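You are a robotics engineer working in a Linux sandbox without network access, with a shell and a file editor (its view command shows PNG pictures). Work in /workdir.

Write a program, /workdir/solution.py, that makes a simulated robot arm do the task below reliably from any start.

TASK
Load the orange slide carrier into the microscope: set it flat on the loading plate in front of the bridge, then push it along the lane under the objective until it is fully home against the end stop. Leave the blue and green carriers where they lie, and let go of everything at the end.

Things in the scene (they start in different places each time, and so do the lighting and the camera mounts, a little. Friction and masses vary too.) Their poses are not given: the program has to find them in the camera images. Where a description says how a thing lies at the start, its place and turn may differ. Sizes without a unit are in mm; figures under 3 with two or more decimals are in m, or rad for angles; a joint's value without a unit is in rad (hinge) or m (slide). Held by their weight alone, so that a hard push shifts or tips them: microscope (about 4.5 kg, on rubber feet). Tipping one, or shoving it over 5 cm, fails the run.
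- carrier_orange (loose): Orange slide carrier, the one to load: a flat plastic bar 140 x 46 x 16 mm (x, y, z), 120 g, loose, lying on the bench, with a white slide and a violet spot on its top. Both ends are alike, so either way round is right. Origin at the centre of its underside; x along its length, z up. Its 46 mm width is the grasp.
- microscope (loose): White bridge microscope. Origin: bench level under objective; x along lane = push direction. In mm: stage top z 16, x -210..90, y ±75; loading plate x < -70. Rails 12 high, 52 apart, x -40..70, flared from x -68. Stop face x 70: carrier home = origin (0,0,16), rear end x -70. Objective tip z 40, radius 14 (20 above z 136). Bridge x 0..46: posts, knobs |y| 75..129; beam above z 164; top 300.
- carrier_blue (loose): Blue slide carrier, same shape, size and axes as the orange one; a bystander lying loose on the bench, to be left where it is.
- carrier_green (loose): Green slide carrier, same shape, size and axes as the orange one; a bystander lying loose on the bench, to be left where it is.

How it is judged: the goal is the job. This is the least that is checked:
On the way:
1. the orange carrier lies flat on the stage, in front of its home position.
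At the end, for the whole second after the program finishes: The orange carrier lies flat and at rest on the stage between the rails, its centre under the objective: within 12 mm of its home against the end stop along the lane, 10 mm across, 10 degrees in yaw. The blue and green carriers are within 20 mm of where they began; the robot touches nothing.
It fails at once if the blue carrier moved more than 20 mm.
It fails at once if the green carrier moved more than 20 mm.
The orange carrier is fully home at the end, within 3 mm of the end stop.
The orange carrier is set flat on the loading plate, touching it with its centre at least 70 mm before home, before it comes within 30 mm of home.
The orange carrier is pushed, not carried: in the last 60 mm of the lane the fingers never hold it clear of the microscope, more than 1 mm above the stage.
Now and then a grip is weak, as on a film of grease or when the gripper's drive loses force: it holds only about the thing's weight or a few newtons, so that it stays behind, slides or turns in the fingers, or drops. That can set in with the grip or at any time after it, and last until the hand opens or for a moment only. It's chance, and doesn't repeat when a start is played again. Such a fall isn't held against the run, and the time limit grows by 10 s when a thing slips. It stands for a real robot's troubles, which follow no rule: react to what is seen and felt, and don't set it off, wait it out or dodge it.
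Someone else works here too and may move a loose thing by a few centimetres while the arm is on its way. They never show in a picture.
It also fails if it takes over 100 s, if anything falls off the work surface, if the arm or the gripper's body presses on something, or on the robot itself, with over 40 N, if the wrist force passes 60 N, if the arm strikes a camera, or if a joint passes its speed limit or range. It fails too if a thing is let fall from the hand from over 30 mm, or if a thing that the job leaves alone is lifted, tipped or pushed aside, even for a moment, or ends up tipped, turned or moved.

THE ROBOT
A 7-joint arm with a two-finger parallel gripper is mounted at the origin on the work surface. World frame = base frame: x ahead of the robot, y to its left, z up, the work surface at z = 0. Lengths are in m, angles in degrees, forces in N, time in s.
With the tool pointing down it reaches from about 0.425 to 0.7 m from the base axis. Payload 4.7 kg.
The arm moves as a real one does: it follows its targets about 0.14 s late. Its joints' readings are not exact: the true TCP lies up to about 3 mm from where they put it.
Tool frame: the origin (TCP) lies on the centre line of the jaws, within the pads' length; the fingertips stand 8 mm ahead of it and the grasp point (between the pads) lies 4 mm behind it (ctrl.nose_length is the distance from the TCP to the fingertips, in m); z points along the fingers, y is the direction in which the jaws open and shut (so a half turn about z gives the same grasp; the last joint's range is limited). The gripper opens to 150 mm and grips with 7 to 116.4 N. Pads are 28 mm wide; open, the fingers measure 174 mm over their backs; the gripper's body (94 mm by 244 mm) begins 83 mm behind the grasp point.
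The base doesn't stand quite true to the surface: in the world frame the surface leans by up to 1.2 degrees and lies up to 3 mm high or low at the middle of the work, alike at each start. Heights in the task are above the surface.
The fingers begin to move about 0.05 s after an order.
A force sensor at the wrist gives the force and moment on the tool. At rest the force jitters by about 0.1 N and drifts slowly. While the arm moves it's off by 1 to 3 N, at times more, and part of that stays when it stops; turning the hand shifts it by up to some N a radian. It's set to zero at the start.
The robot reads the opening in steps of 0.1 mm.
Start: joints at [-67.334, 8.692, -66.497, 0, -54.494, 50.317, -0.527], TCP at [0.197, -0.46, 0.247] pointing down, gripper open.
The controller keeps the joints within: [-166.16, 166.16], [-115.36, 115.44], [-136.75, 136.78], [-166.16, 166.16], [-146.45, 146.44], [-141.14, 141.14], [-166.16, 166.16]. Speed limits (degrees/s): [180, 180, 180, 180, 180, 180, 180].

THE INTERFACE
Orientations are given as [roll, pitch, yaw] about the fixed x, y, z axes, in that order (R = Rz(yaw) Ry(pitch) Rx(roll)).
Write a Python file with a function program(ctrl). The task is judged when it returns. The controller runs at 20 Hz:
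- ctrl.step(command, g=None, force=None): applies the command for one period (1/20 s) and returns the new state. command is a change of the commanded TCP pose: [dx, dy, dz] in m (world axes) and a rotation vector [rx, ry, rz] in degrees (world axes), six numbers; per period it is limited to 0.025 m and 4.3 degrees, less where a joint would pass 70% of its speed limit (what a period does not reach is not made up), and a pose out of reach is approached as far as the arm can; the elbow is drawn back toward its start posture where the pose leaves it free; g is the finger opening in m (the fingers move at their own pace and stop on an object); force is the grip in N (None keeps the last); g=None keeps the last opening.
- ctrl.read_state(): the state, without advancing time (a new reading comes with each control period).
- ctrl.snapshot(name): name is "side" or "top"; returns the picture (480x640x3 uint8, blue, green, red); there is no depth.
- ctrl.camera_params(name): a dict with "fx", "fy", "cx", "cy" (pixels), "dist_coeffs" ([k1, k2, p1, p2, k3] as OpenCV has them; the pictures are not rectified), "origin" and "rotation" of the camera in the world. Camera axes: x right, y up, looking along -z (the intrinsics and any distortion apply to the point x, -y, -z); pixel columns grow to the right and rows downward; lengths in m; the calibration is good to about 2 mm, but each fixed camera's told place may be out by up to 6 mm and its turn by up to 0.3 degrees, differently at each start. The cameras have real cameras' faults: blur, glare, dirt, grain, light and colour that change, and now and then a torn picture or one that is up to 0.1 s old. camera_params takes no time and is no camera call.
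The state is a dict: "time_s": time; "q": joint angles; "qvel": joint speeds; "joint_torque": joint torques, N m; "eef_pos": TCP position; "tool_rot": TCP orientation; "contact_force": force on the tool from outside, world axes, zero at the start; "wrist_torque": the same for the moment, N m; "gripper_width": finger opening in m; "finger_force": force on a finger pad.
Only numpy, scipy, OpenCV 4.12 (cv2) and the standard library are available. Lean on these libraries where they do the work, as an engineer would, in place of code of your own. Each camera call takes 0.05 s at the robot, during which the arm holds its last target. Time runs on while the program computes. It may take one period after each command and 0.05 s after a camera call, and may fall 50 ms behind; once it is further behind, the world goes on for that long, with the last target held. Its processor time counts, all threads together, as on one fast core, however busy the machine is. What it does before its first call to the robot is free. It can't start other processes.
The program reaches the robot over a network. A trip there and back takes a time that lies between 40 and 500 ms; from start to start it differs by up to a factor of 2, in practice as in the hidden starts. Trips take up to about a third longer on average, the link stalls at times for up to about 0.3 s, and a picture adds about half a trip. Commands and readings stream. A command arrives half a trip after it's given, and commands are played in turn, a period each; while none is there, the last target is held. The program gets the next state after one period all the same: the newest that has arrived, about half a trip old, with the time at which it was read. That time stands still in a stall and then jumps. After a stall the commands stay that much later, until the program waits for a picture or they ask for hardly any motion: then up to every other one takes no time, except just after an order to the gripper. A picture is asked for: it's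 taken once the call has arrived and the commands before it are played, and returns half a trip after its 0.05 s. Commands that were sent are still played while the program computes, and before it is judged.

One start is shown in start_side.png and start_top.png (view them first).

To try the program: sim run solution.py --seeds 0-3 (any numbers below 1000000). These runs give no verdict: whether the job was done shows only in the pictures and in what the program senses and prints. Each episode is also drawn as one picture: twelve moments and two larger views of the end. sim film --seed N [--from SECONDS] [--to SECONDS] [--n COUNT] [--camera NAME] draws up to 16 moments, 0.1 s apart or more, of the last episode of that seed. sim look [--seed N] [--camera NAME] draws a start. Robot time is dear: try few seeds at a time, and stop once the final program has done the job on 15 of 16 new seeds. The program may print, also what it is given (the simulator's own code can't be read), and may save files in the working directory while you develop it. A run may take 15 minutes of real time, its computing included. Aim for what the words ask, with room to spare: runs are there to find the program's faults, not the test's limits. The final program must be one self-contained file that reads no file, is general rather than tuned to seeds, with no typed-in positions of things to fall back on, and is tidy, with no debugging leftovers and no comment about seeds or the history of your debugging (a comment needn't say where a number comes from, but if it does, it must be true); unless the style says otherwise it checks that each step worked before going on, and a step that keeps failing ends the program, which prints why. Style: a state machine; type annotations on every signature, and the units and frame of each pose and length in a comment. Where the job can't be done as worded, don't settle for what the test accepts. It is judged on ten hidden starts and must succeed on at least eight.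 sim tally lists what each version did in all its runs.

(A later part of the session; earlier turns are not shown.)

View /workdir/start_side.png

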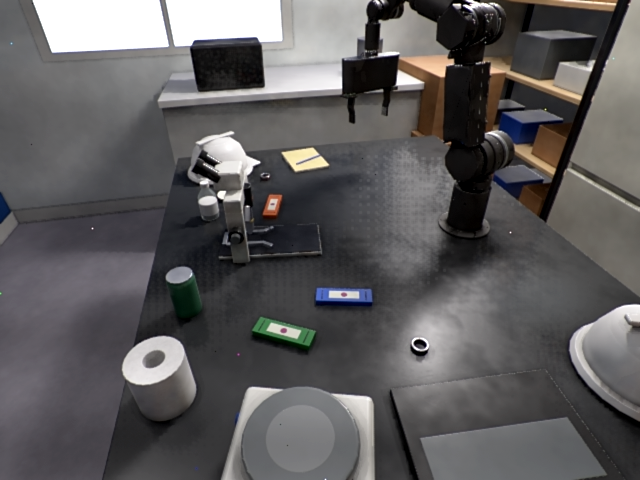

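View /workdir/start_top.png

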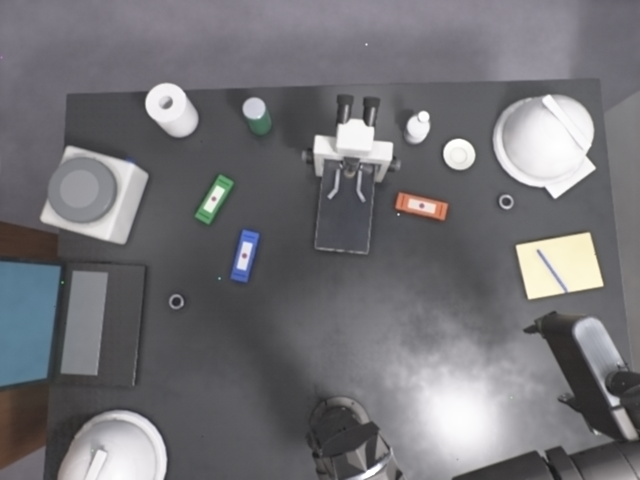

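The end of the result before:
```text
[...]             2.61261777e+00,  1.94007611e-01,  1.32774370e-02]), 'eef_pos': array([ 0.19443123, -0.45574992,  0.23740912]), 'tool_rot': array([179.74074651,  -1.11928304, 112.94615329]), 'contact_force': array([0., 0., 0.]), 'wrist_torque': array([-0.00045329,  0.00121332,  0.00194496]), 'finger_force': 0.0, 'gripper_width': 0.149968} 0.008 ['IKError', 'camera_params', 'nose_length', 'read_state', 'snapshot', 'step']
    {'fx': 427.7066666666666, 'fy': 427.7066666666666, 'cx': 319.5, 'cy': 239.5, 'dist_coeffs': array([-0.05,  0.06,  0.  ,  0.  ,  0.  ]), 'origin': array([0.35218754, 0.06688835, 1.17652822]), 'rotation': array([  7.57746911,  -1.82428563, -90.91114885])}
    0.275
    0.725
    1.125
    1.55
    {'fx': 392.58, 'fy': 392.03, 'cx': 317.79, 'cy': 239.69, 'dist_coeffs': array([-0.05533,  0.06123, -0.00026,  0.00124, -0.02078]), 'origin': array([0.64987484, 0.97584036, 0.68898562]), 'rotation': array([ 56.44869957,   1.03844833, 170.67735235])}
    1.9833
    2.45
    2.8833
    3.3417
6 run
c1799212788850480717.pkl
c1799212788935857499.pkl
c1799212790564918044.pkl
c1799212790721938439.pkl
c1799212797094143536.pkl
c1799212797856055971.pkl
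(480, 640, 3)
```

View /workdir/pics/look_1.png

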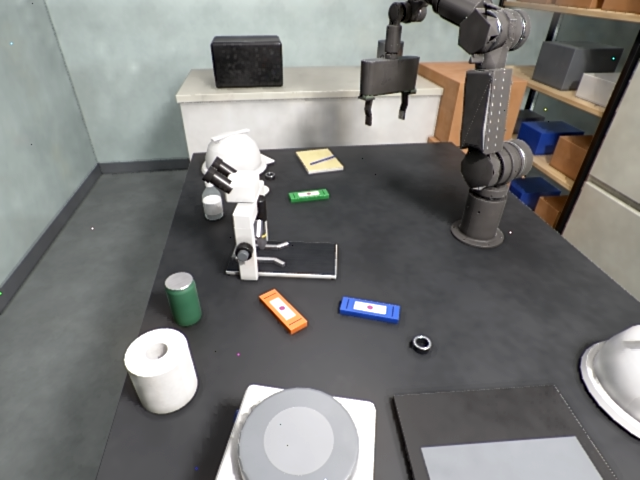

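```bash
cd /workdir; cat > v.py <<'E'
import pickle,glob,cv2,numpy as np
D=[pickle.load(open(f,'rb')) for f in sorted(glob.glob('data/c*.pkl'))]
t=[cv2.resize(d['top'][0][60:320,160:500],None,fx=2,fy=2,interpolation=cv2.INTER_CUBIC) for d in D]
cv2.imwrite('t.png',np.vstack([np.hstack(t[:3]),np.hstack(t[3:6])]))
t=[cv2.resize(d['side'][0][130:370,160:440],None,fx=2.4,fy=2.4,interpolation=cv2.INTER_CUBIC) for d in D]
cv2.imwrite('s.png',np.vstack([np.hstack(t[:3]),np.hstack(t[3:6])]))
for d in D: print(d['top_p']['origin'])
E
python3 v.py
```

View /workdir/t.png

View /workdir/s.png

```text
[0.36586862 0.05635894 1.19241115]
[0.35873942 0.04521897 1.16534278]
[0.34048511 0.05580043 1.18701595]
[0.35179542 0.07237639 1.19357231]
[0.35218754 0.06688835 1.17652822]
[0.34304072 0.04349054 1.18825556]
```

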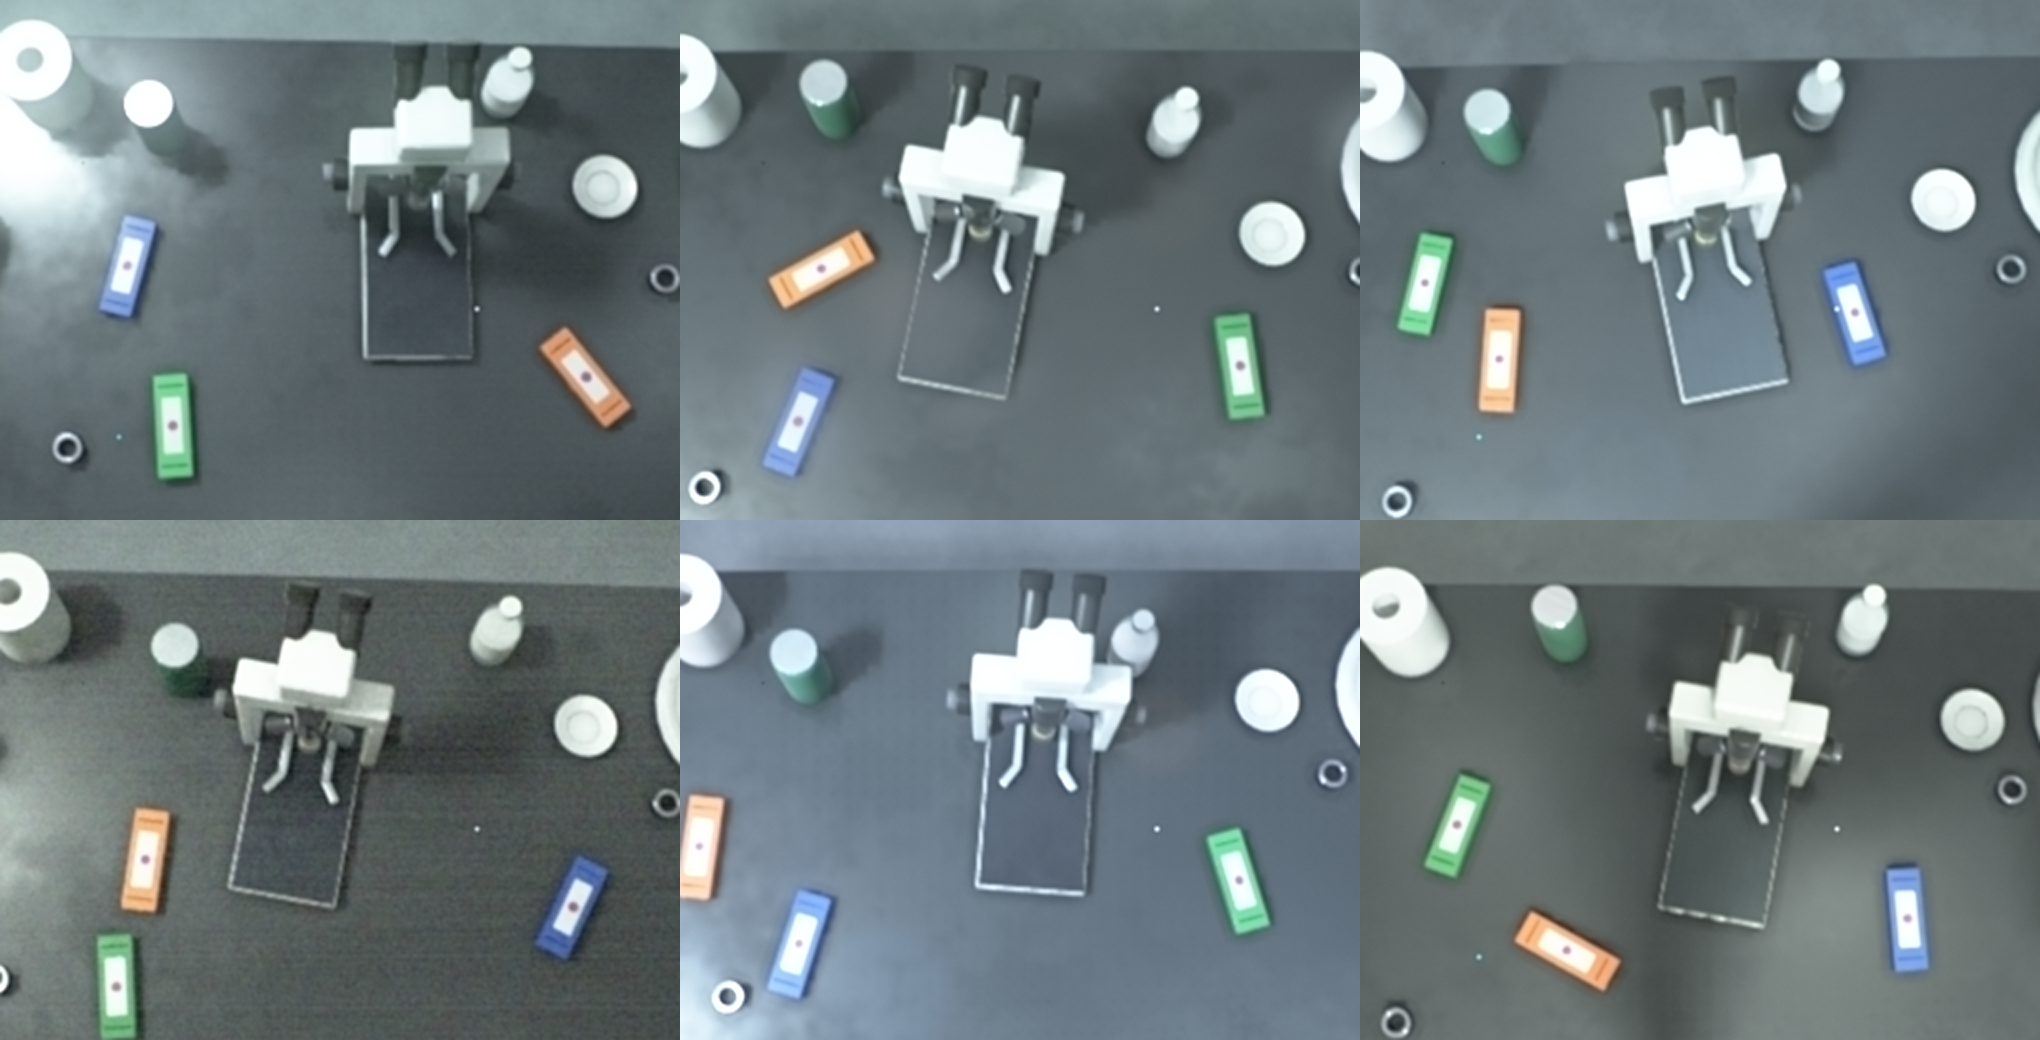

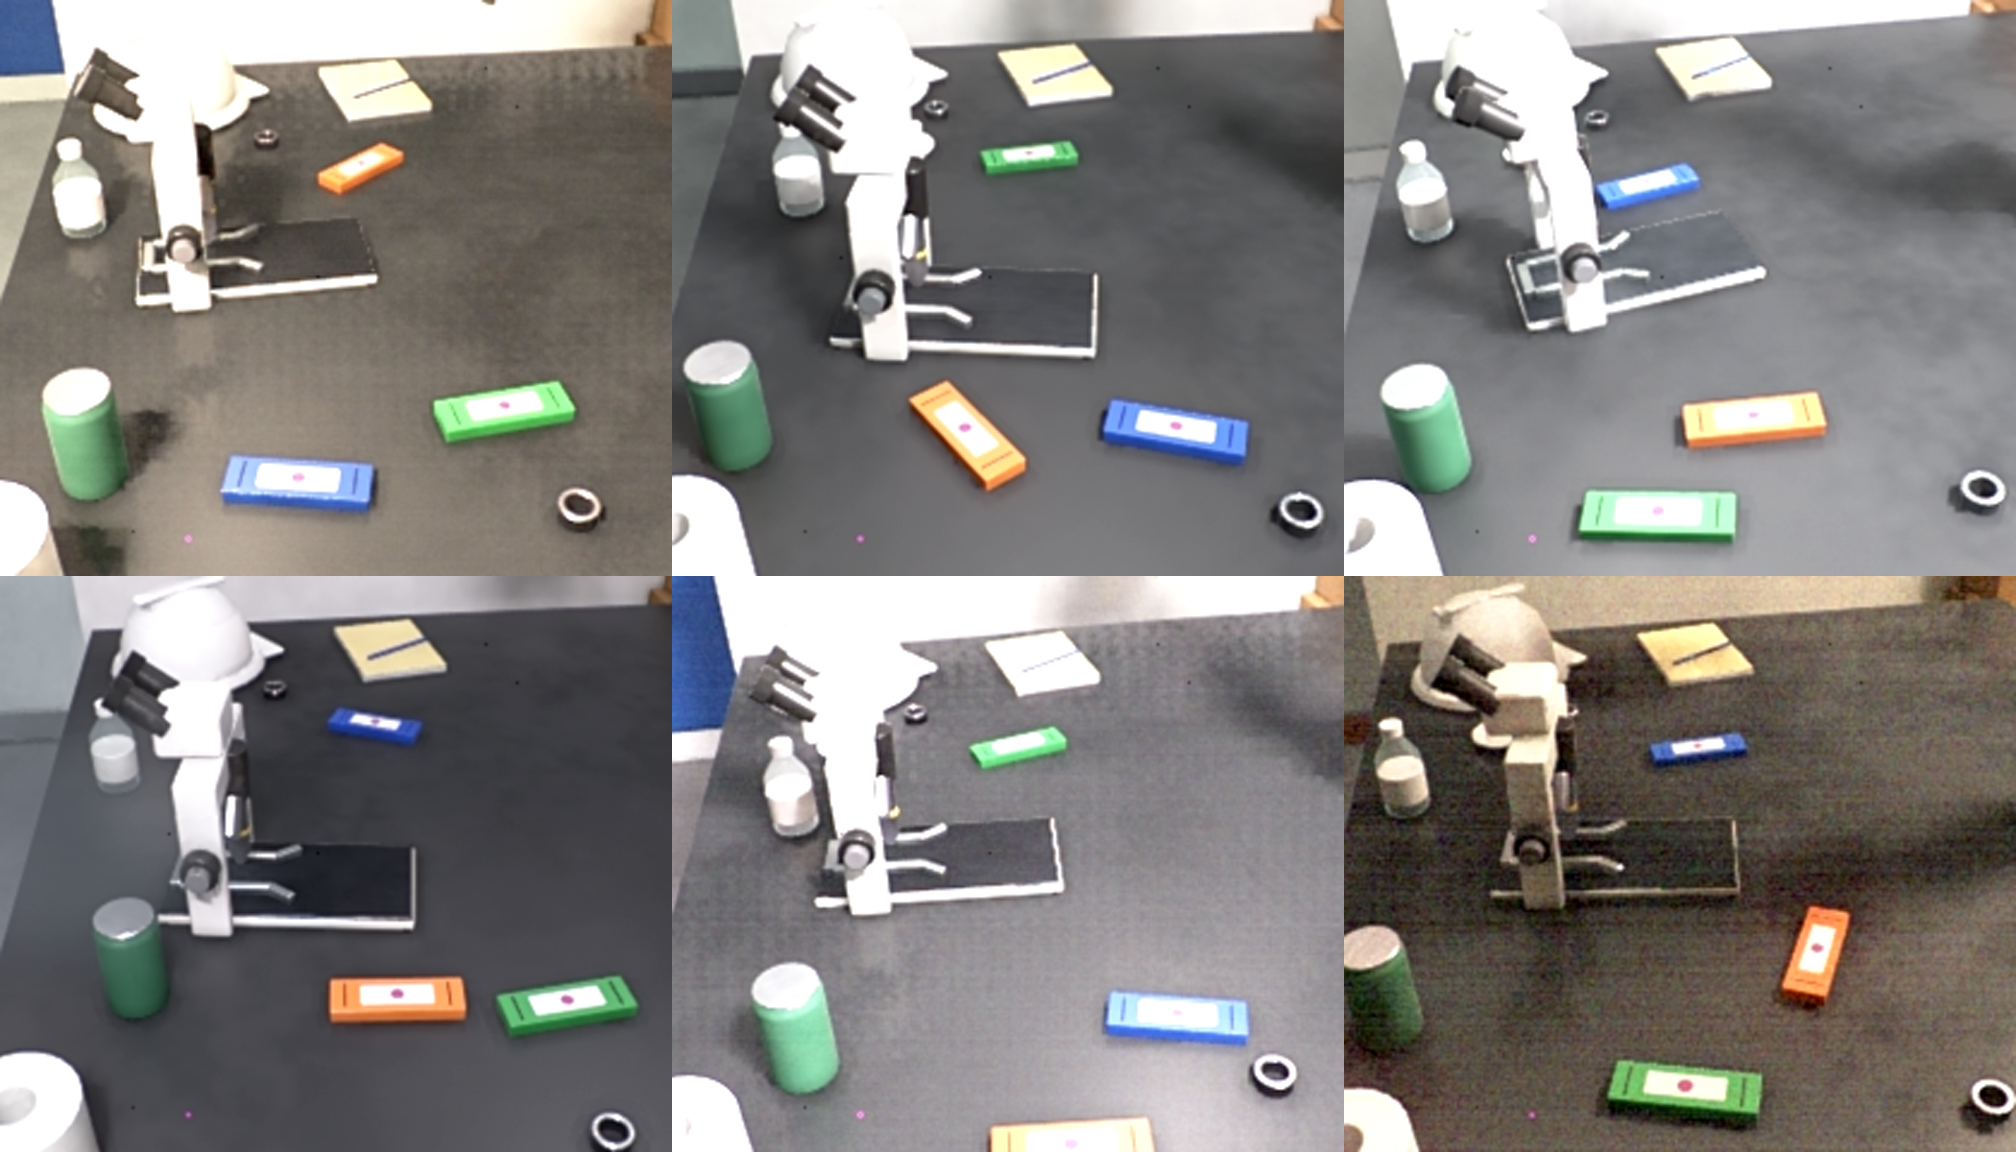

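```bash
cd /workdir; cat > v2.py <<'E'
import pickle,glob,cv2,numpy as np
from scipy.spatial.transform import Rotation as Ro
D=[pickle.load(open(f,'rb')) for f in sorted(glob.glob('data/c*.pkl'))]
def proj(p,P):
    R=Ro.from_euler('xyz',p['rotation'],degrees=True).as_matrix()
    c=(P.reshape(-1,3)-p['origin'])@R*[1,-1,-1]
    K=np.array([[p['fx'],0,p['cx']],[0,p['fy'],p['cy']],[0,0,1]])
    return cv2.projectPoints(c,np.zeros(3),np.zeros(3),K,p['dist_coeffs'])[0].reshape(P.shape[:-1]+(2,)).astype(np.float32)
def ortho(d,n,pose,z,xs,ys):
    X,Y=np.meshgrid(xs,ys);c,s=np.cos(pose[2]),np.sin(pose[2])
    P=np.stack([pose[0]+c*X-s*Y,pose[1]+s*X+c*Y,X*0+z],-1)
    im=np.mean(d[n],0).astype(np.float32)
    return cv2.remap(im,proj(d[n+'_p'],P),None,cv2.INTER_CUBIC)
if __name__=='__main__':
  rows=[]
  for n in('top','side'):
    rows.append(np.hstack([ortho(d,n,(0,0,0),.016,np.arange(.35,.85,.001),np.arange(.45,-.45,-.001)) for d in D[:4]]))
  cv2.imwrite('t.png',np.vstack(rows))
E
python3 v2.py; python3 -c "
import cv2
a=cv2.imread('start_side.png')[0:250,300:560];b=cv2.imread('start_top.png')[230:480,380:640]
import numpy as np
cv2.imwrite('s.png',cv2.resize(np.hstack([a,b]),None,fx=3,fy=3,interpolation=cv2.INTER_CUBIC))"
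```

View /workdir/t.png

View /workdir/s.png

```text
[ WARN:0@1.925] global loadsave.cpp:1063 imwrite_ Unsupported depth image for selected encoder is fallbacked to CV_8U.
```

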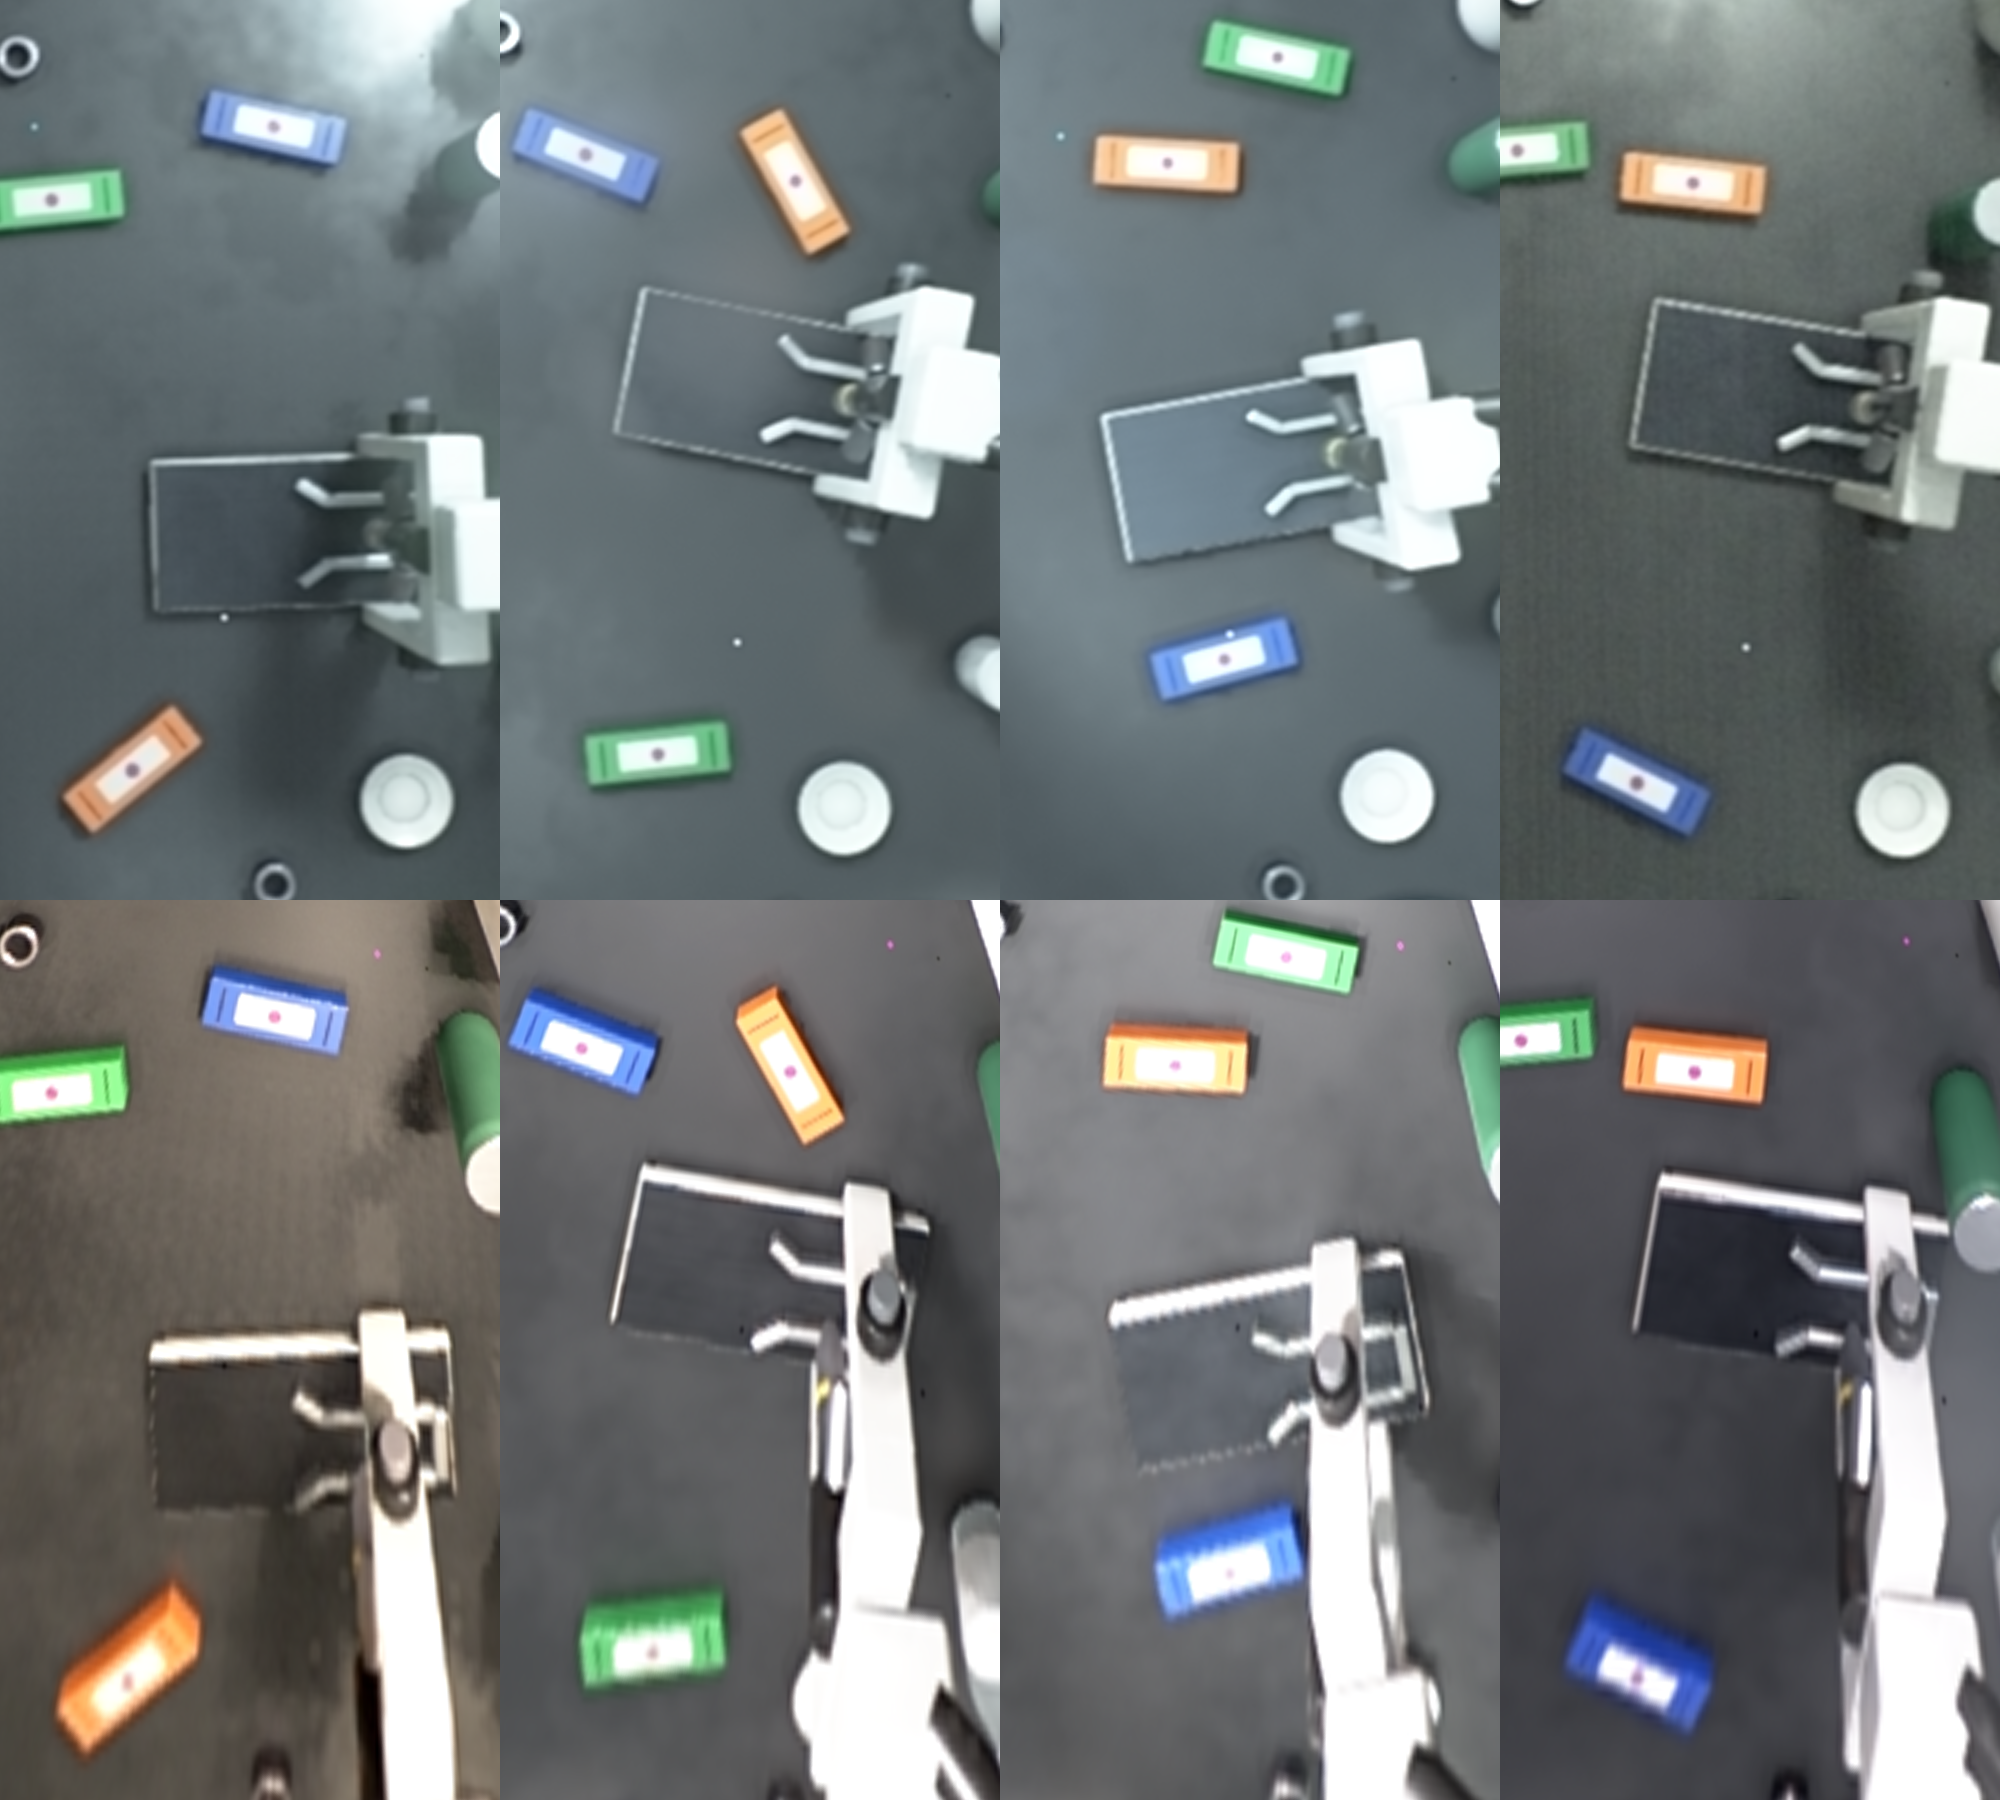

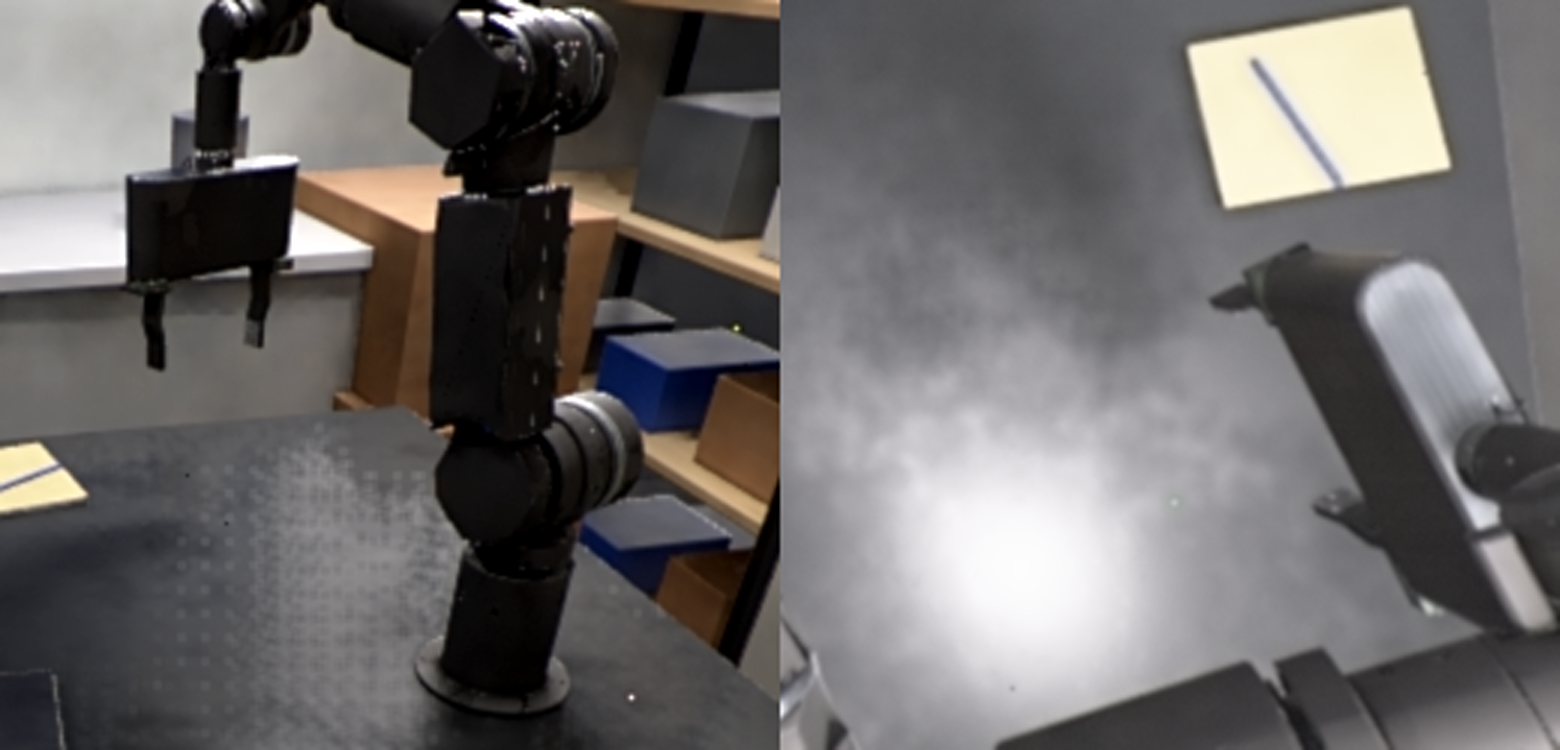

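```bash
cd /workdir; cat > exp1.py <<'E'
import numpy as np, cv2, pickle
from scipy.spatial.transform import Rotation as Ro
def program(ctrl):
    log=[]; cmd=np.array([0.197,-0.46,0.247]); yaw=[0.]
    def step(d,r=(0,0,0),**k):
        s=ctrl.step([*d,*r],**k); cmd[:]+=d; log.append((cmd.copy(),s)); return s
    def hold(n,**k):
        for _ in range(n): s=step(np.zeros(3),**k)
        print(round(s['time_s'],2),cmd.round(4),s['eef_pos'].round(4),s['tool_rot'].round(2),s['contact_force'].round(2),s['q'].round(1),s['gripper_width'],s['finger_force'])
        return s
    def move(p,dy,n):
        d=np.array(p)-cmd; u=np.linspace(0,1,n+1); w=np.diff(u*u*(3-2*u))
        for a in w: step(d*a,(0,0,dy*a))
    s=hold(20); hold(10)
    move([.46,-.2,.2],44,40); move([.5,.1,.15],23,40); hold(20,g=.08)
    for n in('top','side'): cv2.imwrite(f'e_{n}.png',ctrl.snapshot(n))
    move([.5,.1,.04],0,25); s=hold(20); f0=s['contact_force']
    for i in range(200):
        s=step(np.array([0,0,-.0004]))
        if s['contact_force'][2]-f0[2]>4: break
    hold(15); move(cmd+[0,0,-.001],0,3); hold(15);hold(15); move(cmd+[0,0,.002],0,3); hold(15);move(cmd+[0,0,.002],0,3); hold(15)
    move([.5,.1,.1],0,20); hold(15,g=0.016)
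    move([.43,.0,.04],0,30); hold(20); move([.40,.0,.04],0,15); hold(20)
    cv2.imwrite(f'e_side2.png',ctrl.snapshot('side'))
    move([.38,.0,.04],0,15); hold(20)
    pickle.dump(log,open('log1.pkl','wb'))
E
sim run exp1.py --seeds 3; python3 -c "
import pickle,numpy as np,cv2
np.set_printoptions(suppress=True,linewidth=150)
L=pickle.load(open('log1.pkl','rb'))
for i,(c,s) in enumerate(L):
  if i<30 and i%3==0 or 100<i<135 and i%2 or 150<i<330 and i%3==0: print(i,round(s['time_s'],2),(c*1000).round(1),(s['eef_pos']*1000).round(1),s['contact_force'].round(1),s['gripper_width'])
cv2.imwrite('s.png',np.hstack([cv2.imread(f'e_{n}.png') for n in ('top','side','side2')]))
"
```

View /workdir/s.png

```text
seed 3: ran (27.93 s)
  peaks (forces smoothed over 0.04 s; joint_speed as a share of its limit): {'wrist_N': 32.51, 'joint_speed': 0.19}
  printed:
    0.89 [ 0.197 -0.46   0.247] [ 0.1947 -0.4563  0.238 ] [179.74  -1.   112.95] [ 0.35 -0.62  1.94] [-67.7   9.1 -67.1   0.3 -54.8  50.   -0.5] 0.149968 0.0
    1.39 [ 0.197 -0.46   0.247] [ 0.1947 -0.4564  0.2383] [179.74  -0.96 112.95] [ 0.48 -0.84  3.49] [-67.7   9.1 -67.1   0.3 -54.8  50.   -0.5] 0.149968 0.0
    6.38 [0.5  0.1  0.15] [0.5001 0.0986 0.1495] [ 1.7998e+02 -2.0000e-02  1.7997e+02] [-0.31 -0.24  2.86] [ 10.6  10.5 -77.4   0.  -51.2  40.9  10.6] 0.08003099999999999 0.0
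    9.42 [0.5  0.1  0.04] [0.5001 0.1007 0.0396] [ 1.7997e+02  3.0000e-02 -1.7982e+02] [-0.49 -0.66  3.25] [ 10.8  14.7 -87.7   0.  -46.3  31.3  10.7] 0.08003099999999999 0.0
    14.77 [0.5    0.1    0.0032] [0.5001 0.1006 0.0067] [ 1.7999e+02 -2.0000e-02 -1.7993e+02] [-5.85 -0.37 27.06] [ 10.9  16.7 -90.1   0.  -44.3  29.   10.8] 0.08003099999999999 11.955004293386082
    15.67 [0.5    0.1    0.0022] [0.5001 0.1007 0.0067] [ 1.7999e+02 -1.0000e-02 -1.7994e+02] [-6.46 -0.2  31.38] [ 10.9  16.6 -90.1   0.  -44.2  29.   10.8] 0.08003099999999999 13.962377706484403
    16.41 [0.5    0.1    0.0022] [0.5001 0.1007 0.0067] [ 1.7999e+02 -1.0000e-02 -1.7994e+02] [-6.93 -0.31 31.73] [ 10.9  16.6 -90.1   0.  -44.2  29.   10.8] 0.08003099999999999 14.152988246751192
    17.31 [0.5    0.1    0.0042] [0.5001 0.1007 0.0067] [ 1.7999e+02 -1.0000e-02 -1.7994e+02] [-6.72  0.04 31.85] [ 10.9  16.6 -90.1   0.  -44.2  29.   10.8] 0.08003099999999999 14.205522610027401
    18.23 [0.5    0.1    0.0062] [0.5001 0.1007 0.0067] [ 1.7999e+02 -1.0000e-02 -1.7994e+02] [-6.65 -0.04 31.98] [ 10.9  16.6 -90.1   0.  -44.2  29.   10.8] 0.08003099999999999 14.209790995773801
    19.94 [0.5 0.1 0.1] [0.4997 0.1006 0.0993] [ 1.7998e+02 -4.0000e-02 -1.7980e+02] [-0.06 -0.6   3.3 ] [ 10.8  11.9 -82.7   0.  -48.8  36.6  10.6] 0.016583 0.0
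    22.47 [ 0.43 -0.    0.04] [0.4296 0.0006 0.0395] [ 1.7998e+02 -4.0000e-02 -1.7981e+02] [-0.29 -0.57  3.57] [  -0.6    2.6 -100.9    0.   -49.3   27.3   -0.8] 0.015965 0.0
    24.22 [ 0.4  -0.    0.04] [3.995e-01 3.000e-04 3.940e-02] [-1.7997e+02 -5.0000e-02 -1.7978e+02] [-0.35 -0.85  3.02] [  -0.6   -2.2 -105.5   -0.   -50.5   26.2   -0.8] 0.015965 0.0
    26.38 [0.38 0.   0.04] [3.798e-01 2.000e-04 3.950e-02] [-1.7997e+02 -1.0000e-02 -1.7979e+02] [ 0.09 -0.72  3.12] [  -0.6   -5.5 -108.5   -0.   -51.3   25.6   -0.8] 0.015965 0.0
seed 3 drawn, picture: /workdir/pics/film_7_3.png
1 run
0 0.0 [ 197. -460.  247.] [ 194.4 -455.7  237.4] [0. 0. 0.] 0.149968
3 0.09 [ 197. -460.  247.] [ 194.8 -456.7  238.6] [ 0.6 -2.2  4. ] 0.149968
6 0.25 [ 197. -460.  247.] [ 194.8 -456.6  238.4] [ 0.4 -1.4  3.7] 0.149968
9 0.39 [ 197. -460.  247.] [ 194.8 -456.6  238.6] [ 1.  -1.3  4. ] 0.149968
12 0.54 [ 197. -460.  247.] [ 194.8 -456.6  238.5] [ 0.5 -1.3  4.4] 0.149968
15 0.69 [ 197. -460.  247.] [ 194.8 -456.5  238.5] [ 0.5 -0.9  4.1] 0.149968
18 0.84 [ 197. -460.  247.] [ 194.8 -456.5  238.5] [ 0.7 -0.7  3.6] 0.149968
21 0.99 [ 197. -460.  247.] [ 194.8 -456.5  238.4] [ 0.9 -1.4  3.4] 0.149968
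24 1.14 [ 197. -460.  247.] [ 194.8 -456.5  238.4] [ 0.7 -1.   3.4] 0.149968
27 1.27 [ 197. -460.  247.] [ 194.8 -456.5  238.4] [ 0.7 -0.7  3.5] 0.149968
101 4.97 [495.8  68.8 155.2] [485.8  -6.8 171. ] [-0.7 -0.3  3.1] 0.149968
103 5.09 [497.6  81.8 153. ] [488.6  17.5 166.7] [ 0.  -1.9  3.5] 0.149968
105 5.19 [498.9  91.6 151.4] [489.6  36.8 161.8] [-0.1 -0.4  4.3] 0.149968
107 5.29 [499.7  97.8 150.4] [489.8  54.1 156.6] [ 0.6 -0.8  1.8] 0.149968
109 5.39 [500. 100. 150.] [490.7  69.  153.1] [-0.4 -0.3  3.6] 0.149968
111 5.48 [500. 100. 150.] [494.   80.9 151.7] [-0.2 -0.3  3.3] 0.149968
113 5.58 [500. 100. 150.] [496.7  91.2 150.6] [ 0.3 -0.4  3. ] 0.149968
115 5.68 [500. 100. 150.] [497.8  99.1 149.7] [-0.4 -0.2  3.6] 0.149968
117 5.78 [500. 100. 150.] [498.1 104.  149.5] [-0.  -0.5  2.9] 0.13802
119 5.88 [500. 100. 150.] [498.8 103.  149.5] [-0.5  0.1  2.8] 0.118965
121 5.98 [500. 100. 150.] [499.7  99.9 149.5] [-0.5 -0.1  3.5] 0.09537799999999999
123 6.08 [500. 100. 150.] [500.2  98.  149.5] [-0.1 -2.3  2.6] 0.08198799999999999
125 6.18 [500. 100. 150.] [500.   99.1 149.5] [ 0.1 -1.1  3.5] 0.080237
127 6.29 [500. 100. 150.] [500.1  98.5 149.5] [-0.2 -0.6  3.3] 0.08003099999999999
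129 6.38 [500. 100. 150.] [500.1  98.6 149.5] [-0.3 -0.2  2.9] 0.08003099999999999
131 7.27 [500. 100. 148.] [500.2 100.7 149.6] [-0.2 -0.8  3.3] 0.08003099999999999
133 7.32 [500.  100.  142.5] [500.2 100.7 149.6] [-0.3 -0.8  3. ] 0.08003099999999999
153 8.37 [500.  100.   40.5] [499.9 100.7  76.6] [-0.5 -1.4  3.9] 0.08003099999999999
156 8.52 [500. 100.  40.] [499.8 100.7  59.4] [ 1.1 -1.   3.4] 0.08003099999999999
159 8.65 [500. 100.  40.] [499.7 100.6  47.9] [ 0.1 -0.3  3.4] 0.08003099999999999
162 8.81 [500. 100.  40.] [499.7 100.6  41. ] [-0.2 -1.2  2.8] 0.08003099999999999
165 8.96 [500. 100.  40.] [500.1 100.7  39.9] [ 0.  -0.7  3.2] 0.08003099999999999
168 9.12 [500. 100.  40.] [500.1 100.7  39.7] [-0.  -0.8  3. ] 0.08003099999999999
171 9.27 [500. 100.  40.] [500.1 100.7  39.6] [-0.4 -0.6  3.2] 0.08003099999999999
174 9.42 [500. 100.  40.] [500.1 100.7  39.6] [-0.5 -0.7  3.3] 0.08003099999999999
177 9.57 [500.  100.   38.8] [500.1 100.7  39.5] [-0.3 -0.8  3.5] 0.08003099999999999
180 9.72 [500.  100.   37.6] [500.2 100.7  39.5] [-0.4 -0.7  3.4] 0.08003099999999999
183 9.88 [500.  100.   36.4] [500.1 100.7  39. ] [-0.4 -0.8  3.5] 0.08003099999999999
186 10.01 [500.  100.   35.2] [499.4 100.6  37.8] [-0.2 -0.9  3.3] 0.08003099999999999
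189 10.16 [500. 100.  34.] [499.6 100.6  36.6] [-0.  -0.8  3.1] 0.08003099999999999
192 10.32 [500.  100.   32.8] [499.7 100.6  35.4] [-0.4 -1.2  3.1] 0.08003099999999999
195 10.46 [500.  100.   31.6] [499.9 100.2  34.3] [-1.  -0.9  3.3] 0.08003099999999999
198 10.61 [500.  100.   30.4] [499.9 100.3  33.1] [-0.2 -0.7  3.1] 0.08003099999999999
201 10.75 [500.  100.   29.2] [499.9 100.2  31.9] [ 0.  -0.8  2.8] 0.08003099999999999
204 10.93 [500. 100.  28.] [500.  100.3  30.5] [-0.4 -0.7  3.4] 0.08003099999999999
207 11.07 [500.  100.   26.8] [499.9 100.3  29.3] [-0.2 -0.6  2.9] 0.08003099999999999
210 11.21 [500.  100.   25.6] [500.  100.3  28.3] [ 0.1 -0.6  3.3] 0.08003099999999999
213 11.38 [500.  100.   24.4] [499.9 100.2  27. ] [-0.2 -0.6  3.2] 0.08003099999999999
216 11.52 [500.  100.   23.2] [500.  100.3  25.9] [-0.2 -0.5  2.8] 0.08003099999999999
219 11.64 [500. 100.  22.] [500.  100.3  24.9] [-0.2 -0.8  3.1] 0.08003099999999999
222 11.8 [500.  100.   20.8] [500.  100.2  23.7] [-0.6 -0.7  3. ] 0.08003099999999999
225 11.96 [500.  100.   19.6] [500.  100.2  22.4] [-0.  -0.4  2.8] 0.08003099999999999
228 12.12 [500.  100.   18.4] [500.  100.3  21.1] [-0.1 -0.5  3.5] 0.08003099999999999
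231 12.27 [500.  100.   17.2] [500.  100.2  19.9] [-0.5 -0.8  3.5] 0.08003099999999999
234 12.43 [500. 100.  16.] [500.  100.2  18.7] [-0.1 -1.2  3.3] 0.08003099999999999
237 12.57 [500.  100.   14.8] [500.  100.3  17.5] [-0.  -0.6  3.3] 0.08003099999999999
240 12.72 [500.  100.   13.6] [499.9 100.2  16.3] [-0.4 -0.5  3.3] 0.08003099999999999
243 12.87 [500.  100.   12.4] [500.  100.2  15.1] [-0.5 -0.8  3.3] 0.08003099999999999
246 12.99 [500.  100.   11.2] [499.9 100.2  14.1] [-0.1 -0.6  3. ] 0.08003099999999999
249 13.17 [500. 100.  10.] [500.  100.3  12.7] [-0.4 -0.7  3.3] 0.08003099999999999
252 13.31 [500.  100.    8.8] [500.  100.2  11.6] [-0.5 -0.7  3.3] 0.08003099999999999
255 13.47 [500.  100.    7.6] [500.  100.2  10.3] [-0.2 -0.9  3.2] 0.08003099999999999
258 13.62 [500.  100.    6.4] [499.9 100.6   9.1] [ 0.  -1.3  2.9] 0.08003099999999999
261 13.74 [500.  100.    5.2] [499.9 100.6   8.1] [-0.3 -1.1  3.4] 0.08003099999999999
264 13.92 [500. 100.   4.] [499.9 100.6   6.9] [-0.7 -0.9  5.3] 0.08003099999999999
267 14.06 [500.  100.    3.2] [500.  100.7   6.8] [-2.3 -0.7 11.8] 0.08003099999999999
270 14.21 [500.  100.    3.2] [500.  100.7   6.8] [-3.6 -0.5 18.7] 0.08003099999999999
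273 14.36 [500.  100.    3.2] [500.1 100.7   6.7] [-5.1 -0.2 25.6] 0.08003099999999999
276 14.52 [500.  100.    3.2] [500.1 100.7   6.7] [-5.5 -0.4 26.9] 0.08003099999999999
279 14.67 [500.  100.    3.2] [500.  100.7   6.7] [-5.4 -0.1 27. ] 0.08003099999999999
282 14.81 [500.  100.    2.9] [500.1 100.7   6.7] [-5.7 -0.3 27.3] 0.08003099999999999
285 14.97 [500.  100.    2.2] [500.1 100.7   6.7] [-5.9 -0.1 27.4] 0.08003099999999999
288 15.11 [500.  100.    2.2] [500.1 100.6   6.7] [-5.8  0.  27.7] 0.08003099999999999
291 15.27 [500.  100.    2.2] [500.1 100.7   6.7] [-6.4 -0.2 30.4] 0.08003099999999999
294 15.43 [500.  100.    2.2] [500.1 100.7   6.7] [-6.5  0.1 31. ] 0.08003099999999999
297 15.56 [500.  100.    2.2] [500.1 100.6   6.7] [-6.5 -0.1 31.3] 0.08003099999999999
300 15.72 [500.  100.    2.2] [500.1 100.7   6.7] [-6.8 -0.2 31.1] 0.08003099999999999
303 15.88 [500.  100.    2.2] [500.1 100.7   6.7] [-6.7 -0.3 31.2] 0.08003099999999999
306 16.0 [500.  100.    2.2] [500.1 100.7   6.7] [-6.6 -0.3 31.4] 0.08003099999999999
309 16.17 [500.  100.    2.2] [500.1 100.7   6.7] [-6.7 -0.  31.5] 0.08003099999999999
312 16.32 [500.  100.    2.2] [500.1 100.7   6.7] [-6.9  0.  31.7] 0.08003099999999999
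315 16.47 [500.  100.    2.7] [500.1 100.7   6.7] [-6.9 -0.  31.8] 0.08003099999999999
318 16.62 [500.  100.    4.2] [500.1 100.6   6.7] [-6.8 -0.4 31.8] 0.08003099999999999
321 16.77 [500.  100.    4.2] [500.1 100.7   6.7] [-6.9 -0.1 31.8] 0.08003099999999999
324 16.92 [500.  100.    4.2] [500.1 100.7   6.7] [-7.1 -0.2 31.8] 0.08003099999999999
327 17.07 [500.  100.    4.2] [500.1 100.7   6.7] [-7.  -0.1 31.7] 0.08003099999999999
```

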